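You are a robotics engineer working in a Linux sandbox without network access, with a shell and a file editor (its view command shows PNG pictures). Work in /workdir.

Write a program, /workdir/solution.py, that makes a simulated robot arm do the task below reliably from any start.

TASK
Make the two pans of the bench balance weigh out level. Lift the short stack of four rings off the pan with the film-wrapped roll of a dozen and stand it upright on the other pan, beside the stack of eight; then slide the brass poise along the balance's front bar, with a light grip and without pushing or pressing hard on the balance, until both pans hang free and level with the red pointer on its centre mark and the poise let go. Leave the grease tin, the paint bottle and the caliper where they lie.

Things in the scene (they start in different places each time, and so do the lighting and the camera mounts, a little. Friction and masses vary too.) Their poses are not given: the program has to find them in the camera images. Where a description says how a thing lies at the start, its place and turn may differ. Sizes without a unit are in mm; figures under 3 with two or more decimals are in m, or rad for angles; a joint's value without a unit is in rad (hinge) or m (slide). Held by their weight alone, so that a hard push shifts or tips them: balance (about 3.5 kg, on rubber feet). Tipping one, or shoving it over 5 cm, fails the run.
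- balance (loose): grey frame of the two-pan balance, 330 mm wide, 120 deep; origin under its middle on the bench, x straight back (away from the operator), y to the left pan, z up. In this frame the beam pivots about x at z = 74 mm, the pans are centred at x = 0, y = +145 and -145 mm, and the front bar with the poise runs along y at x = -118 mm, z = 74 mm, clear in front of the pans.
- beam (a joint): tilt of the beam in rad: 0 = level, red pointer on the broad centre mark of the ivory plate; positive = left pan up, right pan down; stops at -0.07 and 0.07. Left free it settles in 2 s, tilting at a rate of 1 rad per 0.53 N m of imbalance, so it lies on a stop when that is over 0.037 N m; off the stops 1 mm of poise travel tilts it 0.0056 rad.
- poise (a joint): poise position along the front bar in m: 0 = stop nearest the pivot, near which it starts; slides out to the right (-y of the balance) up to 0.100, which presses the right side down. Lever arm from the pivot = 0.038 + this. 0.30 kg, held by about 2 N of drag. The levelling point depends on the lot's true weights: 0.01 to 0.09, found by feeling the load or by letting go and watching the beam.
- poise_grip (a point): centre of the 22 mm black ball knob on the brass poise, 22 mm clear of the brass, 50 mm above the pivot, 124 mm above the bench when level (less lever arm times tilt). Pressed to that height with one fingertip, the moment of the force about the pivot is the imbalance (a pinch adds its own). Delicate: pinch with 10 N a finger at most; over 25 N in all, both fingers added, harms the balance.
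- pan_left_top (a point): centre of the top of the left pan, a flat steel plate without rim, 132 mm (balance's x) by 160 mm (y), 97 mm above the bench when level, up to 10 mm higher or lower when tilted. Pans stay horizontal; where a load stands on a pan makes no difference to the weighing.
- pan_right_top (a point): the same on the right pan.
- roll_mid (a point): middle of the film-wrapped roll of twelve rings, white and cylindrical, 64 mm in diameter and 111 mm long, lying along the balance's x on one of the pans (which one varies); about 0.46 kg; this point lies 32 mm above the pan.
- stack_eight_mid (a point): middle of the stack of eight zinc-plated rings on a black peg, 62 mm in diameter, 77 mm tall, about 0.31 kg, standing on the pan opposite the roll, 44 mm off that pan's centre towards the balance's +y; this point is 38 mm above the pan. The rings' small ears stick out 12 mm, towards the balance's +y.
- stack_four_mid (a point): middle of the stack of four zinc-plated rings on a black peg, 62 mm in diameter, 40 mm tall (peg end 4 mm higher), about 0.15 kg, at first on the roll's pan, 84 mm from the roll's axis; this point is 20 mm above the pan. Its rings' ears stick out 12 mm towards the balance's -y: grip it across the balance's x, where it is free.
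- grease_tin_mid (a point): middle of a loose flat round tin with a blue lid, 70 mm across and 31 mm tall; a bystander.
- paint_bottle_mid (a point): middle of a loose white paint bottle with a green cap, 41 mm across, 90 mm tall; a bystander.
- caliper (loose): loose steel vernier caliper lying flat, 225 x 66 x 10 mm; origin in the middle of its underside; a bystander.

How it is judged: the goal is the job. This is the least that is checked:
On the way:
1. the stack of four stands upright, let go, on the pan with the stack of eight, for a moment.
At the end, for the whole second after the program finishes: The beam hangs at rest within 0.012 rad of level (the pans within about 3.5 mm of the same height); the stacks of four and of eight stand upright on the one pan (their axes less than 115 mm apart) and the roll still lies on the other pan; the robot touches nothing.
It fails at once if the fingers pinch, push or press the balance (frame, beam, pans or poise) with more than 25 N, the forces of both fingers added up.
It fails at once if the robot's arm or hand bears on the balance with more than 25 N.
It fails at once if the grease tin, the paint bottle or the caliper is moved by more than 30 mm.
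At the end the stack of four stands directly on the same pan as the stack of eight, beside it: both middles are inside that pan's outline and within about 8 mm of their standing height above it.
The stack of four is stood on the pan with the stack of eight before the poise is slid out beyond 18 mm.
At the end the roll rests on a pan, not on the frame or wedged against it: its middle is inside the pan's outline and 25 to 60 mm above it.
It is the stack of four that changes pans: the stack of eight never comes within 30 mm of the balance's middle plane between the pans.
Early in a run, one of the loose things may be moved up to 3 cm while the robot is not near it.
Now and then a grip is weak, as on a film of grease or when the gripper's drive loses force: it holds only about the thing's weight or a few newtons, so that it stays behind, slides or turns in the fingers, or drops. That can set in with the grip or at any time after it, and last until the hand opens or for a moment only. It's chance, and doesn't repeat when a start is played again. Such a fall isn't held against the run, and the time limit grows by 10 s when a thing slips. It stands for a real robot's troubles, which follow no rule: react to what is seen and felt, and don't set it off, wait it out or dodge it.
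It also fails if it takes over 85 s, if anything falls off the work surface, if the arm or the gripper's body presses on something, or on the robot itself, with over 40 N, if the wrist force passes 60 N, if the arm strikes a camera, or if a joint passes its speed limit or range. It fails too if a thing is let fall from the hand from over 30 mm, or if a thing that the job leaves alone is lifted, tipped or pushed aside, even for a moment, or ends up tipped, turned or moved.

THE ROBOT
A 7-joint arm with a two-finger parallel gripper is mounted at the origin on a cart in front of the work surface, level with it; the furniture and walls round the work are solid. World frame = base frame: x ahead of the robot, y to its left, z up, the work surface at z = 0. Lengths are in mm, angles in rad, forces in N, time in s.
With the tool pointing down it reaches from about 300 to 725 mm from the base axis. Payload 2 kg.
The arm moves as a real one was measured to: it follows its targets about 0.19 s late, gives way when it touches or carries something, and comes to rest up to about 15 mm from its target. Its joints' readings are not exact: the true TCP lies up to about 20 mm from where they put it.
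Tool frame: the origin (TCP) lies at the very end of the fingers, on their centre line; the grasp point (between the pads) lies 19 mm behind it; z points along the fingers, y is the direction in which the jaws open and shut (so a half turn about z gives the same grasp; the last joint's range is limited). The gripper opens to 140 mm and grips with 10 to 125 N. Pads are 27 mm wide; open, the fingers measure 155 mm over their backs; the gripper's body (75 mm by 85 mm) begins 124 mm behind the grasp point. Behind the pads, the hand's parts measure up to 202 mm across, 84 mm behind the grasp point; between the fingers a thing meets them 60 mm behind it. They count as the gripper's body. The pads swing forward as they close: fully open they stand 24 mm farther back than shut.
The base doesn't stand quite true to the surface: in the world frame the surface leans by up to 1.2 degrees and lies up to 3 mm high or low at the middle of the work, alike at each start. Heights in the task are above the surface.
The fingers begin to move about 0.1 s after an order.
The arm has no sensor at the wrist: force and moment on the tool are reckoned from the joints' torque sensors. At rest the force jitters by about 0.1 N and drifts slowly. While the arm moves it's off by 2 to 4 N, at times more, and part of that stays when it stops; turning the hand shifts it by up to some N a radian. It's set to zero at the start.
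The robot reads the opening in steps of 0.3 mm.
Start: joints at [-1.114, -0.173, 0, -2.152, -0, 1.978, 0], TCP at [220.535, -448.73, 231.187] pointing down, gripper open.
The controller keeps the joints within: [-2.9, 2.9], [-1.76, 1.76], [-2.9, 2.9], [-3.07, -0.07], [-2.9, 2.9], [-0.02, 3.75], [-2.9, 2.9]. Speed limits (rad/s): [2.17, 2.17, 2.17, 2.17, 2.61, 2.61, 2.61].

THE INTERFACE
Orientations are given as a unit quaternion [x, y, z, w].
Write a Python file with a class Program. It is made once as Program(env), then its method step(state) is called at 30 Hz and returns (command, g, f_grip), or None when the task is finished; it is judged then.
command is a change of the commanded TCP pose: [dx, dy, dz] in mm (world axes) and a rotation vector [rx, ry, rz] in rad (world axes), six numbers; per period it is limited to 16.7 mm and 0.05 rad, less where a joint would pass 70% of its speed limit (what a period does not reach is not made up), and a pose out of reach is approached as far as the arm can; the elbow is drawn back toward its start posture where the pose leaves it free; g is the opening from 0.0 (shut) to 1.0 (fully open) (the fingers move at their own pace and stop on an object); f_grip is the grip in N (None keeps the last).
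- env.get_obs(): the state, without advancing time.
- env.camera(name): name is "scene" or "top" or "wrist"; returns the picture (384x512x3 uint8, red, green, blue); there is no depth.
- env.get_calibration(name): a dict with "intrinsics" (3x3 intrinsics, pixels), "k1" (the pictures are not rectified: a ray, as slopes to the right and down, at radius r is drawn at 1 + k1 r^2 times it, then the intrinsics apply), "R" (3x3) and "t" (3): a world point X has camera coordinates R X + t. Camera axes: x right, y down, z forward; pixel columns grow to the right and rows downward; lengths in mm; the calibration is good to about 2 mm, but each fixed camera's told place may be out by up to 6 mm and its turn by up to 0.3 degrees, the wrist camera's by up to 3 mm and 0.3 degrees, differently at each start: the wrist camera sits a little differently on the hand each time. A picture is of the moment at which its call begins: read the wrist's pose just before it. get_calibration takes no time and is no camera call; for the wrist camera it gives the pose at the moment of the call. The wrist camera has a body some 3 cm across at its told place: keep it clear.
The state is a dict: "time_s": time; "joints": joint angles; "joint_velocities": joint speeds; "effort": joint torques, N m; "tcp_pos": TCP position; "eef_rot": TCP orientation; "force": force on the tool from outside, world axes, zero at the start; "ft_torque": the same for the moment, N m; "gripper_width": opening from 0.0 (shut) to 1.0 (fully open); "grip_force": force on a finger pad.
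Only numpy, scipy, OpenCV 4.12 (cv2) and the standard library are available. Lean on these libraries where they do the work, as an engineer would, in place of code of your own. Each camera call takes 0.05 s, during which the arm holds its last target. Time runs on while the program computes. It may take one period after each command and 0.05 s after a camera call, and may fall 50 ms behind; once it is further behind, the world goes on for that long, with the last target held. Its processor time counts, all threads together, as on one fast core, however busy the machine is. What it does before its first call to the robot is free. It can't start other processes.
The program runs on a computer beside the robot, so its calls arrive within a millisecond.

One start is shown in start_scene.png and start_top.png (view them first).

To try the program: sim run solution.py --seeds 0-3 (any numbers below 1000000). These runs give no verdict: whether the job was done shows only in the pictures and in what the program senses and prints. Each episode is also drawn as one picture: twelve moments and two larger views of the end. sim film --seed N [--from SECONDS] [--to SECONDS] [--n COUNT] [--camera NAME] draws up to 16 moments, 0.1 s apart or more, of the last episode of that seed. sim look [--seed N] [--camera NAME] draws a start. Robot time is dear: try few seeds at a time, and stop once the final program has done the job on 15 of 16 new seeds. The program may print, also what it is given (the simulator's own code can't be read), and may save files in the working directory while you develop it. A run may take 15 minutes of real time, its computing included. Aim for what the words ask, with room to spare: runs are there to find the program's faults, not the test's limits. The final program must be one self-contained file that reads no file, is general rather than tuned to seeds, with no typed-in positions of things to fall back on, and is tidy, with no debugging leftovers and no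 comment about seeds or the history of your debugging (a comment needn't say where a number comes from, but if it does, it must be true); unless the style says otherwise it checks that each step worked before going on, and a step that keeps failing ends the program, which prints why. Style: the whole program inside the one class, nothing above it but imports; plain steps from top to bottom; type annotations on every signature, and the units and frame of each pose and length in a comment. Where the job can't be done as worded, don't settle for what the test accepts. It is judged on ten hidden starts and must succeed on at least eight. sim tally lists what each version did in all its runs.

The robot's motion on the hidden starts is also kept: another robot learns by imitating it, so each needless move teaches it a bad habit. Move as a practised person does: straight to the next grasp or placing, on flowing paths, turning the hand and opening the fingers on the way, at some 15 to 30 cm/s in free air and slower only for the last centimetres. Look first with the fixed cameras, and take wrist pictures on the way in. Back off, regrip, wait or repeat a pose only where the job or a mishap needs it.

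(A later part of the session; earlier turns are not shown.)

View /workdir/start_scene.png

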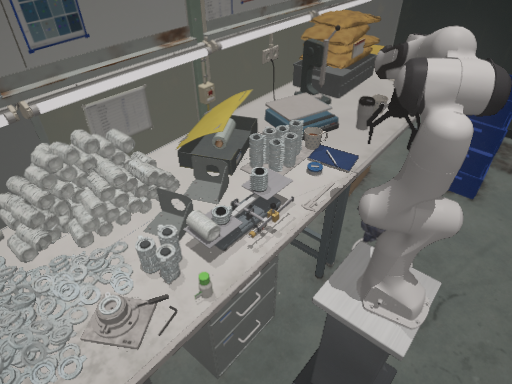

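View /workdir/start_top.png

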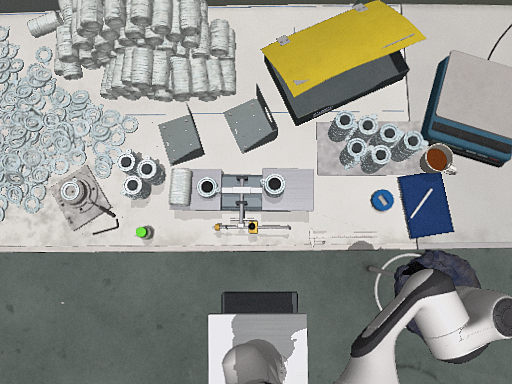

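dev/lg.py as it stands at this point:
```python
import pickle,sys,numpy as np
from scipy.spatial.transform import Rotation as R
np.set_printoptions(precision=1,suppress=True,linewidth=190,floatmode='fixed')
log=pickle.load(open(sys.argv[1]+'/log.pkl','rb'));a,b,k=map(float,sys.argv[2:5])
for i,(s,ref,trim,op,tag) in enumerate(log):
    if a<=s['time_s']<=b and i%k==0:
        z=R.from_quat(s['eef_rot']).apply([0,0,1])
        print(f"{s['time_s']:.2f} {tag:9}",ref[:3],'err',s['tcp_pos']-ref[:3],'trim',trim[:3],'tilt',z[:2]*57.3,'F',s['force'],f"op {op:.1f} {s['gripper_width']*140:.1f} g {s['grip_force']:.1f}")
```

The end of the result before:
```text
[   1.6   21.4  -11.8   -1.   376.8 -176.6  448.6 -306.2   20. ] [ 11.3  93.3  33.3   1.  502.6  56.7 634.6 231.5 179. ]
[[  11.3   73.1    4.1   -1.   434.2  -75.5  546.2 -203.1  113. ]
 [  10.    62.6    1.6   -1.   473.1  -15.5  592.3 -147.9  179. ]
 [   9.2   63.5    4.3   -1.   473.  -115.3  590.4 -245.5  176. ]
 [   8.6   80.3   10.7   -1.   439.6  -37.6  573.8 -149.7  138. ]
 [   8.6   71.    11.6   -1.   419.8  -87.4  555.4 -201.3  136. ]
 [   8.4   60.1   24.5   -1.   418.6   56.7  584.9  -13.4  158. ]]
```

```bash
cd /workdir; for s in 11 20 23; do sim run dev/wrap.py --seeds $s; done
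```

```text
seed 11: ran (20.67 s)
  peaks (forces smoothed over 0.04 s; joint_speed as a share of its limit): {'wrist_N': 3.29, 'joint_speed': 0.42}
  printed:
    1.92 reach_for_four find None None
    2.00 reach_for_four find [543.7 -19.1 137.7] [ 17.2 -17.    6.5]
    2.45 grip_four find [546.2 -14.9 139. ] [2.5 4.2 1.3]
    2.93 grip_four find [546.3 -11.6 138.3] [ 0.   3.3 -0.7]
    3.52 grip_four find [551.   -9.8 140.1] [4.7 1.8 1.8]
    4.07 lift_four find [555.5 -15.  183.1] [-0.5  0.6 -0. ]
    5.45 carry_four find [ 535.1 -226.9  188.7] [-4.6 -1.7 -1.7]
    5.98 lower_four find [ 535.  -224.1  192.1] [-0.1  2.8  3.4]
    7.12 find_four_again find [ 530.1 -304.3  162.6] [-0.4  1.7  3.5]
    8.90 reach_for_knob find [ 424.3 -147.9  114.3] [  5.3   8.8 -16.2]
    9.45 reach_for_knob find [ 425.7 -145.3  124.2] [1.4 2.7 9.9]
    9.98 pinch_knob find [ 424.8 -142.6  129.1] [ 1.8  3.6 -6.2]
    10.78 pinch_knob grip 9.7 gap 20.7
    13.12 slide_poise slide 49.75 gone 49.65
    14.37 watch_beam    tilt -0.0268 = -4.78 mm
    14.37 pinch_knob find [ 418.8 -194.3  130.2] [-1.4  0.1  5.9]
    15.00 pinch_knob grip 9.8 gap 20.7
    17.17 slide_poise slide 4.78 gone 4.29
    18.58 watch_beam    tilt -0.0020 = -0.35 mm
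    Done: the beam hangs free at -0.0020 rad.
    saved runi8zn32_a side 1 yaw -6.1
seed 11 drawn, picture: /workdir/pics/film_18_11.png
1 run
seed 20: ran (20.87 s)
  peaks (forces smoothed over 0.04 s; joint_speed as a share of its limit): {'wrist_N': 3.93, 'joint_speed': 0.44}
  printed:
    2.32 reach_for_four find [464.6 163.4 141.9] [10.7 -7.4 10.7]
    2.80 grip_four find [466.4 172.6 150.1] [1.8 9.2 8.1]
    3.22 grip_four find [467.2 174.7 143. ] [ 0.7  2.1 -7. ]
    3.83 grip_four find [467.5 177.2 140.9] [ 0.3  2.5 -2.2]
    4.38 lift_four find [475.7 174.8 185.7] [-0.6  0.7  0.6]
    5.73 carry_four find [570.   -6.8 197.5] [-0.9  0.3  3. ]
    6.23 lower_four find [570.4  -6.7 198.6] [0.4 0.2 1.1]
    7.43 find_four_again find [610.8 -75.3 168.1] [-1.1  2.1  2.5]
    9.22 reach_for_knob find [436.8  -9.3 128.6] [ 3.1  6.4 -6.2]
    9.73 reach_for_knob find [435.8  -6.7 131.7] [-1.   2.6  3.2]
    10.33 pinch_knob find [434.6  -3.7 132.1] [ 0.5  4.5 -9.5]
    11.23 pinch_knob grip 9.7 gap 20.7
    13.40 slide_poise slide 49.75 gone 49.17
    14.40 watch_beam    tilt 0.0091 = 1.62 mm
    14.40 pinch_knob find [460.  -51.  130.9] [-0.4 -2.7  0.8]
    15.23 pinch_knob grip 9.8 gap 20.7
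    17.57 slide_poise slide -1.62 gone -1.10
    18.82 watch_beam    tilt 0.0040 = 0.71 mm
    Done: the beam hangs free at +0.0040 rad.
    saved runt_fgceco side 1 yaw 29.7
seed 20 drawn, picture: /workdir/pics/film_19_20.png
1 run
seed 23: ran (25.65 s)
  peaks (forces smoothed over 0.04 s; joint_speed as a share of its limit): {'wrist_N': 6.53, 'joint_speed': 0.55}
  printed:
    1.52 reach_for_four find [ 565.3 -210.3  153.3] [  0.3 -14.9  22.1]
    1.93 grip_four find [ 570.3 -206.9  151.7] [ 5.   3.4 -1.7]
    2.45 grip_four find [ 571.3 -204.3  148.7] [ 1.1  2.6 -3. ]
    3.03 grip_four find [ 573.5 -202.3  147.7] [ 2.2  2.  -1. ]
    3.58 lift_four find [ 577.2 -207.6  192.7] [-0.3  0.8  0.2]
    4.93 carry_four find None None
    5.02 carry_four find [486.6 156.7 191.9] [ 11.3   5.4 -14. ]
    5.53 lower_four find [485.3 159.9 191. ] [-1.3  3.1 -0.9]
    7.10 find_four_again find [505.2  81.6 142.6] [  0.1   1.3 -15.5]
    8.98 reach_for_knob find [428.5 -94.  126.8] [  0.3   0.8 -19.3]
    9.47 reach_for_knob find [427.4 -90.9 130.2] [-1.1  3.1  3.3]
    10.07 pinch_knob find [426.2 -87.8 131.9] [ 1.7  6.  -8.2]
    11.13 pinch_knob grip 9.7 gap 20.7
    13.13 slide_poise slide 49.75 gone 49.27
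    14.63 watch_beam    tilt 0.0666 = 11.90 mm
    14.63 pinch_knob find [ 439.4 -144.1  125.2] [ 0.7 -3.3 -5. ]
    15.47 pinch_knob grip 9.8 gap 20.4
    17.63 slide_poise slide -24.63 gone -24.29
    19.13 watch_beam    tilt -0.0653 = -11.66 mm
    19.13 pinch_knob find [ 431.5 -113.   134.8] [0.3 8.1 4.9]
    20.13 pinch_knob grip 9.7 gap 20.7
    22.38 slide_poise slide 12.15 gone 11.72
    23.63 watch_beam    tilt -0.0021 = -0.37 mm
    Done: the beam hangs free at -0.0021 rad.
    saved runpbk02jws side -1 yaw 13.9
seed 23 drawn, picture: /workdir/pics/film_20_23.png
1 run
```

```bash
cd /workdir; python3 dev/lg.py data/runi8zn32_a 5.4 7.4 2;  python3 dev/lg.py data/runi8zn32_a 14.3 18 1; python3 dev/lg.py data/runt_fgceco 14.4 18 2; python3 dev/lg.py data/runpbk02jws 5.6 7.3 2
```

View /workdir/pics/film_19_20.png

```text
5.42 carry_four [ 533.4 -303.3  225.4] err [-3.6 28.0 -1.2] trim [4.2 3.2 5.2] tilt [ 0.2 -1.0] F [-0.9 -0.6 -0.4] op 50.0 60.3 g 35.5
5.58 lower_four [ 532.5 -308.4  213.1] err [-2.1 10.0 10.2] trim [5.4 3.1 6.0] tilt [ 0.0 -1.0] F [-0.7 -1.5 -0.8] op 50.0 60.3 g 35.5
5.65 lower_four [ 532.0 -309.2  202.9] err [-0.7  6.6 20.1] trim [5.6 3.0 6.1] tilt [-0.0 -1.0] F [-0.3 -0.7 -0.5] op 50.0 60.3 g 35.5
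5.72 lower_four [ 531.4 -309.3  191.6] err [ 0.7  4.8 29.9] trim [5.6 3.0 6.2] tilt [-0.1 -1.0] F [ 0.4 -0.8  0.8] op 50.0 60.3 g 35.5
5.78 lower_four [ 530.7 -309.4  180.3] err [ 0.4  4.8 36.9] trim [5.7 2.9 6.3] tilt [-0.5 -0.8] F [ 0.4 -1.1  1.1] op 50.0 60.3 g 35.5
5.85 lower_four [ 530.1 -309.5  169.0] err [ 0.3  5.1 41.4] trim [5.9 2.3 6.2] tilt [-0.9 -0.6] F [ 0.2 -1.6  0.8] op 50.0 60.3 g 35.5
5.92 lower_four [ 529.6 -309.7  158.6] err [ 1.0  5.0 42.4] trim [6.0 1.8 6.0] tilt [-1.1 -0.5] F [ 0.4 -1.2  1.2] op 50.0 60.3 g 35.5
5.98 lower_four [ 529.2 -309.4  150.8] err [ 1.7  4.4 39.0] trim [6.0 1.3 5.8] tilt [-1.3 -0.4] F [ 0.4 -0.5  0.6] op 50.0 60.3 g 35.5
6.10 lower_four [ 528.7 -307.9  140.5] err [ 1.9  2.1 28.1] trim [5.8 0.4 5.4] tilt [-1.5 -0.2] F [-1.1 -0.6 -1.3] op 50.0 60.3 g 35.5
6.17 lower_four [ 528.6 -307.4  137.4] err [ 1.3  1.4 21.3] trim [ 5.7 -0.1  5.2] tilt [-1.7 -0.1] F [-1.1 -0.1 -0.4] op 50.0 60.3 g 35.5
6.28 lower_four [ 528.6 -307.4  132.7] err [ 0.6  1.0 12.2] trim [ 5.7 -0.1  5.2] tilt [-1.7 -0.1] F [-1.1 -0.2 -0.2] op 50.0 60.3 g 35.5
6.45 lower_four [ 528.6 -307.4  126.0] err [-0.5  1.5 10.0] trim [ 5.7 -0.1  5.2] tilt [-1.8 -0.1] F [-0.6 -0.3  0.1] op 50.0 60.3 g 35.5
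6.62 lower_four [ 528.6 -307.3  119.4] err [-0.2  1.3 14.1] trim [ 5.7 -0.1  5.2] tilt [-1.6 -0.2] F [-0.5  0.4  0.7] op 50.0 60.3 g 35.5
6.78 lower_four [ 528.6 -307.3  112.7] err [-0.4  1.4 16.5] trim [ 5.7 -0.1  5.2] tilt [-1.5 -0.2] F [-1.4  0.2  2.1] op 50.0 60.3 g 35.6
6.95 let_go_of_four [ 528.2 -306.0  127.7] err [ 0.0 -0.1 -1.8] trim [ 5.7 -0.1  5.2] tilt [-1.4 -0.3] F [-1.0  0.7  2.2] op 90.0 60.3 g 35.6
7.02 let_go_of_four [ 528.2 -306.0  127.7] err [ 0.1 -0.1 -3.2] trim [ 5.7 -0.1  5.2] tilt [-1.4 -0.3] F [-0.7  0.4 -0.4] op 90.0 60.3 g 35.5
7.08 let_go_of_four [ 528.2 -306.0  127.7] err [ 0.2 -0.2 -3.1] trim [ 5.7 -0.1  5.2] tilt [-1.4 -0.3] F [-0.8  0.9  0.9] op 90.0 74.4 g 0.0
7.20 reach_for_knob [ 528.2 -306.0  137.4] err [  1.0  -0.7 -11.5] trim [5.3 0.1 5.6] tilt [-1.2 -0.4] F [-1.5  0.8  0.6] op 90.0 90.0 g 0.0
7.27 reach_for_knob [ 528.2 -306.0  147.4] err [  1.3  -0.8 -21.0] trim [5.1 0.2 5.7] tilt [-1.2 -0.4] F [-1.4  0.9  0.3] op 90.0 90.0 g 0.0
7.33 reach_for_knob [ 528.2 -306.0  161.3] err [  2.1  -1.3 -33.6] trim [4.9 0.4 5.7] tilt [-1.1 -0.4] F [-1.4  0.9 -0.7] op 90.0 90.0 g 0.0
7.40 reach_for_knob [ 528.2 -306.0  175.6] err [  4.1  -2.4 -43.7] trim [4.6 0.6 5.7] tilt [-0.8 -0.6] F [-0.7  0.4 -1.1] op 90.0 90.0 g 0.0
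14.37 pinch_knob [ 418.9 -194.5  109.2] err [1.2 0.0 0.1] trim [ 2.8 -2.1 -1.1] tilt [-0.4  0.2] F [1.6 0.7 0.5] op 29.0 44.1 g 0.0
14.50 pinch_knob [ 418.8 -194.3  109.2] err [ 1.1 -0.6  0.1] trim [ 2.8 -2.1 -1.1] tilt [-0.4  0.2] F [1.5 0.5 0.7] op 28.0 44.1 g 0.0
14.53 pinch_knob [ 418.8 -194.3  109.2] err [ 1.1 -0.7  0.1] trim [ 2.8 -2.1 -1.1] tilt [-0.4  0.2] F [1.5 0.4 0.8] op 27.0 44.1 g 0.0
14.57 pinch_knob [ 418.8 -194.3  109.2] err [ 1.1 -0.7  0.1] trim [ 2.8 -2.1 -1.1] tilt [-0.4  0.2] F [1.6 0.4 0.7] op 26.0 44.1 g 0.0
14.60 pinch_knob [ 418.8 -194.3  109.2] err [ 1.1 -0.8  0.1] trim [ 2.8 -2.1 -1.1] tilt [-0.4  0.2] F [1.6 0.4 0.6] op 25.0 38.1 g 0.0
14.63 pinch_knob [ 418.8 -194.3  109.2] err [ 1.1 -0.8  0.1] trim [ 2.8 -2.1 -1.1] tilt [-0.4  0.2] F [1.6 0.5 0.7] op 24.0 30.3 g 0.0
14.67 pinch_knob [ 418.8 -194.3  109.2] err [ 1.1 -0.8  0.1] trim [ 2.8 -2.1 -1.1] tilt [-0.4  0.2] F [1.6 0.5 0.8] op 23.0 27.3 g 0.0
14.70 pinch_knob [ 418.8 -194.3  109.2] err [ 1.1 -0.8  0.1] trim [ 2.8 -2.1 -1.1] tilt [-0.4  0.2] F [1.6 0.6 0.8] op 22.0 26.1 g 0.0
14.73 pinch_knob [ 418.8 -194.3  109.2] err [ 1.1 -0.8  0.1] trim [ 2.8 -2.1 -1.1] tilt [-0.4  0.2] F [1.6 0.4 0.8] op 21.0 25.2 g 0.0
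14.77 pinch_knob [ 418.8 -194.3  109.2] err [ 1.1 -0.8  0.1] trim [ 2.8 -2.1 -1.1] tilt [-0.4  0.2] F [1.6 0.5 0.8] op 20.0 24.0 g 0.0
14.80 pinch_knob [ 418.8 -194.3  109.2] err [ 1.1 -0.8  0.1] trim [ 2.8 -2.1 -1.1] tilt [-0.4  0.2] F [1.6 0.5 0.8] op 20.0 23.1 g 0.0
14.83 pinch_knob [ 418.8 -194.3  109.2] err [ 1.1 -0.8  0.1] trim [ 2.8 -2.1 -1.1] tilt [-0.4  0.2] F [ 1.6 -0.5  0.9] op 20.0 22.2 g 0.5
14.87 pinch_knob [ 418.8 -194.3  109.2] err [ 1.0 -0.9  0.1] trim [ 2.8 -2.1 -1.1] tilt [-0.4  0.2] F [1.8 0.6 2.2] op 20.0 21.3 g 4.2
14.90 pinch_knob [ 418.8 -194.3  109.2] err [ 0.9 -1.0  0.1] trim [ 2.8 -2.1 -1.1] tilt [-0.4  0.2] F [ 3.0  0.5 -0.1] op 20.0 20.7 g 9.7
14.93 pinch_knob [ 418.8 -194.3  109.2] err [ 0.9 -1.0  0.1] trim [ 2.8 -2.1 -1.1] tilt [-0.4  0.2] F [2.8 0.5 0.8] op 20.0 20.7 g 9.8
14.97 pinch_knob [ 418.8 -194.3  109.2] err [ 0.9 -1.0  0.1] trim [ 2.8 -2.1 -1.1] tilt [-0.4  0.2] F [2.7 0.7 1.3] op 20.0 20.7 g 9.8
15.00 slide_poise [ 418.8 -194.3  109.2] err [ 0.9 -1.0  0.1] trim [ 2.8 -2.1 -1.1] tilt [-0.4  0.2] F [2.8 0.5 0.7] op 20.0 20.7 g 9.8
15.08 slide_poise [ 418.7 -195.0  109.2] err [ 1.0 -0.4  0.1] trim [ 2.8 -2.1 -1.1] tilt [-0.4  0.2] F [2.7 0.6 1.0] op 20.0 20.7 g 9.8
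15.17 slide_poise [ 418.6 -195.6  109.2] err [1.1 0.2 0.1] trim [ 2.8 -2.1 -1.1] tilt [-0.4  0.2] F [2.8 0.5 0.9] op 20.0 20.7 g 9.8
15.25 slide_poise [ 418.6 -196.2  109.2] err [1.1 0.9 0.1] trim [ 2.8 -2.1 -1.1] tilt [-0.4  0.2] F [2.7 0.6 1.0] op 20.0 20.7 g 9.8
15.33 slide_poise [ 418.5 -196.9  109.2] err [1.2 1.5 0.1] trim [ 2.8 -2.1 -1.1] tilt [-0.4  0.2] F [2.9 0.8 0.9] op 20.0 20.7 g 9.8
15.42 slide_poise [ 418.4 -197.5  109.2] err [1.2 2.1 0.1] trim [ 2.8 -2.1 -1.1] tilt [-0.4  0.2] F [3.0 1.0 0.8] op 20.0 20.7 g 9.8
15.50 slide_poise [ 418.4 -198.1  109.2] err [1.3 2.7 0.1] trim [ 2.8 -2.1 -1.1] tilt [-0.4  0.2] F [3.1 1.3 0.7] op 20.0 20.7 g 9.8
15.58 slide_poise [ 418.3 -198.7  109.2] err [1.4 3.3 0.1] trim [ 2.8 -2.1 -1.1] tilt [-0.4  0.2] F [3.3 1.6 0.5] op 20.0 20.7 g 9.8
15.67 slide_poise [ 418.2 -199.4  109.2] err [1.4 3.9 0.1] trim [ 2.8 -2.1 -1.1] tilt [-0.4  0.2] F [3.5 1.8 0.3] op 20.0 20.7 g 9.8
15.75 slide_poise [ 418.2 -200.0  109.2] err [1.5 4.5 0.1] trim [ 2.8 -2.1 -1.1] tilt [-0.4  0.2] F [3.7 2.0 0.2] op 20.0 20.7 g 9.8
15.83 slide_poise [ 418.1 -200.6  109.2] err [1.5 5.1 0.0] trim [ 2.8 -2.1 -1.1] tilt [-0.4  0.2] F [3.8 2.2 0.2] op 20.0 20.7 g 9.8
15.92 slide_poise [ 418.0 -201.2  109.2] err [ 1.6  5.6 -0.1] trim [ 2.8 -2.1 -1.1] tilt [-0.4  0.2] F [3.8 2.4 0.2] op 20.0 20.7 g 9.8
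16.00 slide_poise [ 418.0 -201.8  109.2] err [ 1.6  6.0 -0.2] trim [ 2.8 -2.1 -1.1] tilt [-0.4  0.2] F [3.9 2.6 0.2] op 20.0 20.7 g 9.8
16.08 slide_poise [ 417.9 -202.4  109.2] err [ 1.7  6.4 -0.3] trim [ 2.8 -2.1 -1.1] tilt [-0.4  0.2] F [3.9 2.7 0.4] op 20.0 20.7 g 9.8
16.17 slide_poise [ 417.9 -202.9  109.2] err [ 1.7  6.5 -0.3] trim [ 2.8 -2.1 -1.1] tilt [-0.4  0.2] F [4.2 2.5 0.2] op 20.0 20.7 g 9.8
16.25 slide_poise [ 417.8 -203.4  109.2] err [ 1.7  6.6 -0.3] trim [ 2.8 -2.1 -1.1] tilt [-0.3  0.2] F [4.1 2.6 0.2] op 20.0 20.7 g 9.8
16.33 slide_poise [ 417.7 -203.9  109.2] err [ 1.7  6.6 -0.3] trim [ 2.8 -2.1 -1.1] tilt [-0.3  0.1] F [4.5 2.7 0.2] op 20.0 20.7 g 9.8
16.42 slide_poise [ 417.7 -204.4  109.2] err [ 1.7  6.7 -0.3] trim [ 2.8 -2.1 -1.1] tilt [-0.3  0.1] F [ 4.4  2.8 -0.0] op 20.0 20.7 g 9.8
16.50 slide_poise [ 417.6 -204.9  109.2] err [ 1.7  6.8 -0.3] trim [ 2.8 -2.1 -1.1] tilt [-0.3  0.1] F [4.4 2.6 0.1] op 20.0 20.7 g 9.8
16.58 slide_poise [ 417.6 -205.4  109.2] err [ 1.7  6.9 -0.3] trim [ 2.8 -2.1 -1.1] tilt [-0.3  0.1] F [ 4.4  2.7 -0.2] op 20.0 20.7 g 9.8
16.67 slide_poise [ 417.5 -205.9  109.2] err [ 1.7  7.0 -0.3] trim [ 2.8 -2.1 -1.1] tilt [-0.2  0.1] F [ 4.5  2.6 -0.1] op 20.0 20.7 g 9.8
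16.75 slide_poise [ 417.5 -206.4  109.2] err [ 1.8  7.2 -0.3] trim [ 2.8 -2.1 -1.1] tilt [-0.2  0.1] F [ 4.3  2.6 -0.1] op 20.0 20.7 g 9.8
16.83 slide_poise [ 417.4 -206.8  109.2] err [ 1.8  7.3 -0.3] trim [ 2.8 -2.1 -1.1] tilt [-0.2  0.1] F [ 4.2  2.8 -0.1] op 20.0 20.7 g 9.8
16.92 slide_poise [ 419.2 -199.9  109.2] err [ 0.0  0.0 -0.3] trim [ 2.8 -2.1 -1.1] tilt [-0.2  0.1] F [ 4.0  2.9 -0.1] op 44.0 20.7 g 9.8
17.00 slide_poise [ 419.2 -199.9  109.2] err [-0.0 -0.4 -0.3] trim [ 2.8 -2.1 -1.1] tilt [-0.2  0.1] F [ 4.1  3.0 -0.1] op 44.0 20.7 g 9.8
17.03 slide_poise [ 419.2 -199.9  109.2] err [-0.1 -0.6 -0.3] trim [ 2.8 -2.1 -1.1] tilt [-0.2  0.1] F [ 4.1  2.7 -0.2] op 44.0 20.7 g 9.8
17.07 slide_poise [ 419.2 -199.9  109.2] err [-0.1 -0.6 -0.3] trim [ 2.8 -2.1 -1.1] tilt [-0.2  0.1] F [3.9 2.0 0.1] op 44.0 20.7 g 9.8
17.10 slide_poise [ 419.2 -199.9  109.2] err [-0.1 -0.6 -0.4] trim [ 2.8 -2.1 -1.1] tilt [-0.2  0.1] F [1.3 1.2 0.2] op 44.0 26.7 g 0.0
17.13 slide_poise [ 419.2 -199.9  109.2] err [-0.1 -0.6 -0.4] trim [ 2.8 -2.1 -1.1] tilt [-0.2  0.1] F [1.3 0.6 0.3] op 44.0 34.8 g 0.0
17.17 watch_beam [ 419.2 -199.9  109.2] err [-0.1 -0.6 -0.4] trim [ 2.8 -2.3 -1.1] tilt [-0.2  0.1] F [1.6 0.4 0.6] op 44.0 42.3 g 0.0
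17.25 watch_beam [ 419.2 -199.9  109.2] err [-0.1 -0.6 -0.4] trim [ 2.8 -2.0 -1.0] tilt [-0.2  0.1] F [1.5 0.6 0.3] op 44.0 44.1 g 0.0
17.33 watch_beam [ 419.2 -199.9  109.2] err [-0.1 -0.6 -0.4] trim [ 2.8 -1.9 -0.9] tilt [-0.2  0.1] F [1.4 0.5 0.3] op 44.0 44.1 g 0.0
17.42 watch_beam [ 419.2 -199.9  109.2] err [-0.1 -0.6 -0.4] trim [ 2.9 -1.8 -0.8] tilt [-0.2  0.1] F [1.4 0.4 0.3] op 44.0 44.1 g 0.0
17.50 watch_beam [ 419.2 -199.9  109.2] err [-0.1 -0.6 -0.4] trim [ 2.9 -1.7 -0.7] tilt [-0.2  0.1] F [1.3 0.5 0.3] op 44.0 44.1 g 0.0
17.58 watch_beam [ 419.2 -199.9  109.2] err [-0.1 -0.6 -0.4] trim [ 2.9 -1.6 -0.6] tilt [-0.2  0.1] F [1.5 0.5 0.2] op 44.0 44.1 g 0.0
17.67 watch_beam [ 419.2 -199.9  109.2] err [-0.1 -0.6 -0.4] trim [ 2.9 -1.4 -0.5] tilt [-0.2  0.1] F [1.5 0.5 0.3] op 44.0 44.1 g 0.0
17.75 watch_beam [ 419.2 -199.9  109.2] err [-0.1 -0.6 -0.4] trim [ 2.9 -1.3 -0.5] tilt [-0.2  0.1] F [1.5 0.5 0.3] op 44.0 44.1 g 0.0
17.83 watch_beam [ 419.2 -199.9  109.2] err [-0.1 -0.6 -0.4] trim [ 3.0 -1.2 -0.4] tilt [-0.2  0.1] F [1.4 0.5 0.3] op 44.0 44.1 g 0.0
17.92 watch_beam [ 419.2 -199.9  109.2] err [-0.1 -0.6 -0.4] trim [ 3.0 -1.1 -0.3] tilt [-0.2  0.1] F [1.5 0.5 0.4] op 44.0 44.1 g 0.0
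18.00 watch_beam [ 419.2 -199.9  109.2] err [-0.1 -0.5 -0.4] trim [ 3.0 -1.0 -0.2] tilt [-0.2  0.1] F [1.6 0.3 0.2] op 44.0 44.1 g 0.0
14.40 pinch_knob [460.0 -50.9 116.7] err [ 0.5  2.6 -1.6] trim [ 3.6 -1.7  3.5] tilt [-0.7  0.5] F [-4.7 -3.3  0.3] op 30.0 44.1 g 0.0
14.57 pinch_knob [460.0 -51.0 116.7] err [ 0.4  2.5 -1.6] trim [ 3.4 -2.2  4.1] tilt [-0.7  0.5] F [-4.7 -3.4  0.3] op 30.0 44.1 g 0.0
14.63 pinch_knob [460.0 -51.0 116.7] err [ 0.4  2.2 -1.6] trim [ 3.3 -2.4  4.3] tilt [-0.7  0.5] F [-4.8 -3.1  0.2] op 30.0 38.1 g 0.0
14.70 pinch_knob [460.0 -51.0 116.7] err [ 0.3  1.7 -1.6] trim [ 3.3 -2.5  4.4] tilt [-0.7  0.5] F [-4.6 -3.0  0.3] op 29.0 30.0 g 0.0
14.77 pinch_knob [460.0 -51.0 116.7] err [ 0.3  1.1 -1.6] trim [ 3.3 -2.5  4.4] tilt [-0.7  0.5] F [-4.4 -2.9  0.5] op 27.0 30.0 g 0.0
14.83 pinch_knob [460.0 -51.0 116.7] err [ 0.3  0.6 -1.5] trim [ 3.3 -2.5  4.4] tilt [-0.7  0.5] F [-4.7 -2.7  0.3] op 25.0 29.1 g 0.0
14.90 pinch_knob [460.0 -51.0 116.7] err [ 0.3  0.2 -1.4] trim [ 3.3 -2.5  4.4] tilt [-0.7  0.5] F [-4.9 -2.7  0.3] op 23.0 27.0 g 0.0
14.97 pinch_knob [460.0 -51.0 116.7] err [ 0.3 -0.0 -1.3] trim [ 3.3 -2.5  4.4] tilt [-0.7  0.5] F [-4.6 -2.7  0.3] op 21.0 25.2 g 0.0
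15.03 pinch_knob [460.0 -51.0 116.7] err [ 0.3 -0.1 -1.3] trim [ 3.3 -2.5  4.4] tilt [-0.7  0.5] F [-4.6 -2.7  0.3] op 20.0 23.1 g 0.0
15.10 pinch_knob [460.0 -51.0 116.7] err [ 0.3 -0.0 -1.2] trim [ 3.3 -2.5  4.4] tilt [-0.7  0.5] F [-4.5 -2.0 -1.9] op 20.0 21.3 g 3.7
15.17 pinch_knob [460.0 -51.0 116.7] err [ 0.3 -0.0 -1.2] trim [ 3.3 -2.5  4.4] tilt [-0.7  0.5] F [-5.2 -2.1 -0.3] op 20.0 20.7 g 9.8
15.23 slide_poise [460.0 -51.0 116.7] err [ 0.3 -0.0 -1.2] trim [ 3.3 -2.5  4.4] tilt [-0.7  0.5] F [-5.3 -2.1 -0.0] op 20.0 20.7 g 9.8
15.40 slide_poise [459.5 -50.1 116.7] err [ 0.8 -0.9 -1.2] trim [ 3.3 -2.5  4.4] tilt [-0.7  0.5] F [-5.2 -2.2 -0.2] op 20.0 20.7 g 9.8
15.57 slide_poise [459.0 -49.3 116.7] err [ 1.3 -1.8 -1.2] trim [ 3.3 -2.5  4.4] tilt [-0.7  0.5] F [-5.3 -2.3 -0.2] op 20.0 20.7 g 9.8
15.73 slide_poise [458.5 -48.4 116.7] err [ 1.8 -2.6 -1.2] trim [ 3.3 -2.5  4.4] tilt [-0.7  0.5] F [-5.4 -2.8 -0.0] op 20.0 20.7 g 9.8
15.90 slide_poise [458.0 -47.5 116.7] err [ 2.3 -3.4 -1.2] trim [ 3.3 -2.5  4.4] tilt [-0.7  0.5] F [-5.4 -3.3  0.3] op 20.0 20.7 g 9.8
16.07 slide_poise [457.6 -46.6 116.7] err [ 2.8 -4.2 -1.2] trim [ 3.3 -2.5  4.4] tilt [-0.7  0.5] F [-5.5 -3.8  0.4] op 20.0 20.7 g 9.8
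16.23 slide_poise [457.1 -45.8 116.7] err [ 3.3 -5.1 -1.2] trim [ 3.3 -2.5  4.4] tilt [-0.7  0.5] F [-5.7 -4.1  0.4] op 20.0 20.7 g 9.8
16.40 slide_poise [456.6 -44.9 116.7] err [ 3.9 -5.9 -1.2] trim [ 3.3 -2.5  4.4] tilt [-0.7  0.5] F [-6.0 -4.6  0.6] op 20.0 20.7 g 9.9
16.57 slide_poise [456.1 -44.0 116.7] err [ 4.3 -6.7 -1.0] trim [ 3.3 -2.5  4.4] tilt [-0.7  0.5] F [-5.8 -5.0  0.7] op 20.0 20.7 g 9.9
16.73 slide_poise [455.6 -43.2 116.7] err [ 4.7 -7.4 -0.7] trim [ 3.3 -2.5  4.4] tilt [-0.6  0.5] F [-5.5 -5.3  0.5] op 20.0 20.7 g 9.9
16.90 slide_poise [455.1 -42.3 116.7] err [ 5.1 -8.0 -0.4] trim [ 3.3 -2.5  4.4] tilt [-0.6  0.5] F [-5.3 -5.9  0.3] op 20.0 20.7 g 9.9
17.07 slide_poise [454.6 -41.4 116.7] err [ 5.5 -8.7 -0.1] trim [ 3.3 -2.5  4.4] tilt [-0.6  0.5] F [-5.0 -6.2  0.2] op 20.0 20.7 g 9.9
17.23 slide_poise [454.1 -40.6 116.7] err [ 5.7 -9.1  0.1] trim [ 3.3 -2.5  4.4] tilt [-0.5  0.4] F [-4.9 -6.4  0.2] op 20.0 20.7 g 9.9
17.40 slide_poise [459.6 -49.3 116.7] err [-0.2  0.4  0.1] trim [ 3.3 -2.5  4.4] tilt [-0.5  0.4] F [-4.8 -6.7  0.1] op 44.0 20.7 g 9.9
17.47 slide_poise [459.6 -49.3 116.7] err [-0.4  0.6  0.1] trim [ 3.3 -2.5  4.4] tilt [-0.6  0.4] F [-5.1 -5.3  0.1] op 44.0 20.7 g 9.9
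17.53 slide_poise [459.6 -49.3 116.7] err [-0.4  0.1  0.1] trim [ 3.3 -2.5  4.4] tilt [-0.5  0.4] F [-4.1 -3.4 -0.1] op 44.0 34.5 g 0.0
17.65 watch_beam [459.6 -49.3 116.7] err [-0.4 -0.6  0.1] trim [ 3.4 -2.1  4.3] tilt [-0.5  0.4] F [-4.1 -3.3  0.2] op 44.0 44.1 g 0.0
17.82 watch_beam [459.6 -49.3 116.7] err [-0.5 -0.9  0.1] trim [ 3.6 -1.8  4.3] tilt [-0.5  0.4] F [-3.9 -3.2  0.1] op 44.0 44.1 g 0.0
17.98 watch_beam [459.6 -49.3 116.7] err [-0.5 -0.9  0.1] trim [ 3.7 -1.4  4.2] tilt [-0.5  0.4] F [-3.9 -3.2  0.1] op 44.0 44.1 g 0.0
5.65 lower_four [505.0  75.6 144.7] err [-7.1 -0.6 25.0] trim [4.3 3.3 3.0] tilt [-1.3  0.3] F [-0.5  1.9 -2.2] op 50.0 59.7 g 36.6
5.72 lower_four [505.0  76.4 140.2] err [-6.5 -0.3 20.5] trim [5.2 2.9 2.9] tilt [-1.5  0.4] F [-0.4  0.9 -1.7] op 50.0 59.7 g 36.6
5.78 lower_four [505.0  76.6 137.7] err [-5.1  0.2 15.7] trim [5.5 2.7 2.9] tilt [-1.5  0.5] F [-0.3  1.4 -1.3] op 50.0 59.7 g 36.6
5.85 lower_four [505.0  76.6 135.0] err [-3.9  0.8 11.9] trim [5.5 2.7 2.9] tilt [-1.5  0.5] F [-0.2  1.8 -1.8] op 50.0 59.7 g 36.6
5.92 lower_four [505.0  76.7 132.3] err [-3.1  1.4  9.5] trim [5.5 2.7 2.9] tilt [-1.5  0.5] F [-0.4  2.0 -2.0] op 50.0 59.7 g 36.6
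5.98 lower_four [505.0  76.7 129.6] err [-2.6  1.8  8.5] trim [5.5 2.7 2.9] tilt [-1.5  0.5] F [-0.6  1.7 -1.4] op 50.0 59.7 g 36.6
6.05 lower_four [505.0  76.7 127.0] err [-2.2  2.0  8.4] trim [5.5 2.7 2.9] tilt [-1.5  0.6] F [-0.8  0.8 -1.0] op 50.0 59.7 g 36.6
6.12 lower_four [505.0  76.7 124.3] err [-2.0  2.0  8.9] trim [5.5 2.7 2.9] tilt [-1.5  0.6] F [-0.7  0.2 -0.7] op 50.0 59.7 g 36.6
6.18 lower_four [505.0  76.7 121.6] err [-1.8  2.0  9.7] trim [5.5 2.7 2.9] tilt [-1.4  0.5] F [-0.9  0.0 -1.2] op 50.0 59.7 g 36.6
6.25 lower_four [505.0  76.8 119.0] err [-1.6  1.9 10.7] trim [5.5 2.7 2.9] tilt [-1.4  0.5] F [-0.6  0.3  0.1] op 50.0 59.7 g 36.6
6.32 lower_four [505.0  76.8 116.3] err [-1.5  1.9 11.6] trim [5.5 2.7 2.9] tilt [-1.3  0.5] F [-0.3  0.5  0.2] op 50.0 59.7 g 36.7
6.38 lower_four [505.0  76.8 113.6] err [-1.5  2.0 12.2] trim [5.5 2.7 2.9] tilt [-1.3  0.5] F [-0.2 -0.2  0.2] op 50.0 59.7 g 36.7
6.45 lower_four [505.0  76.8 111.0] err [-1.5  2.1 12.6] trim [5.5 2.7 2.9] tilt [-1.3  0.5] F [-0.3 -0.6  0.7] op 50.0 59.7 g 36.7
6.52 lower_four [505.0  76.8 108.3] err [-1.5  2.1 12.8] trim [5.5 2.7 2.9] tilt [-1.2  0.5] F [ 0.1 -0.6  0.4] op 50.0 59.7 g 36.7
6.58 lower_four [505.0  76.9 105.6] err [-1.4  2.1 12.9] trim [5.5 2.7 2.9] tilt [-1.2  0.5] F [ 0.0 -0.9  0.4] op 50.0 59.7 g 36.7
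6.65 lower_four [505.0  76.9 103.0] err [-1.4  2.1 13.0] trim [5.5 2.7 2.9] tilt [-1.2  0.5] F [-0.2 -1.0  0.6] op 50.0 59.7 g 36.7
6.72 lower_four [505.0  76.9 100.3] err [-1.3  2.0 13.0] trim [5.5 2.7 2.9] tilt [-1.2  0.5] F [-0.1 -1.0  0.5] op 50.0 59.7 g 36.7
6.78 lower_four [505.0  76.9  97.6] err [-1.2  1.9 13.1] trim [5.5 2.7 2.9] tilt [-1.2  0.5] F [-1.2 -1.7  1.0] op 50.0 59.7 g 36.8
6.90 let_go_of_four [504.0  78.6 109.8] err [0.8 0.1 0.1] trim [5.5 2.7 2.9] tilt [-1.1  0.5] F [-2.2 -1.9  5.6] op 90.0 59.7 g 37.3
6.97 let_go_of_four [504.0  78.6 109.8] err [1.2 0.3 0.2] trim [5.5 2.7 2.9] tilt [-1.0  0.5] F [-1.9 -2.4  4.2] op 90.0 59.7 g 37.2
7.03 let_go_of_four [504.0  78.6 109.8] err [1.2 0.8 0.2] trim [5.5 2.7 2.9] tilt [-1.0  0.5] F [-0.6 -1.8 -0.4] op 90.0 73.5 g 0.0
7.10 reach_for_knob [504.0  78.6 110.8] err [ 1.1  1.5 -0.8] trim [5.3 2.5 2.9] tilt [-1.0  0.5] F [-0.7 -1.9 -0.4] op 90.0 88.8 g 0.0
7.22 reach_for_knob [504.0  78.6 124.1] err [  0.9   2.4 -14.0] trim [5.0 1.6 2.8] tilt [-1.0  0.5] F [-0.4 -1.8 -0.5] op 90.0 90.0 g 0.0
7.28 reach_for_knob [504.0  78.6 136.1] err [  1.0   2.6 -25.9] trim [4.9 1.3 2.8] tilt [-1.0  0.5] F [-0.5 -1.8 -1.1] op 90.0 90.0 g 0.0
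```

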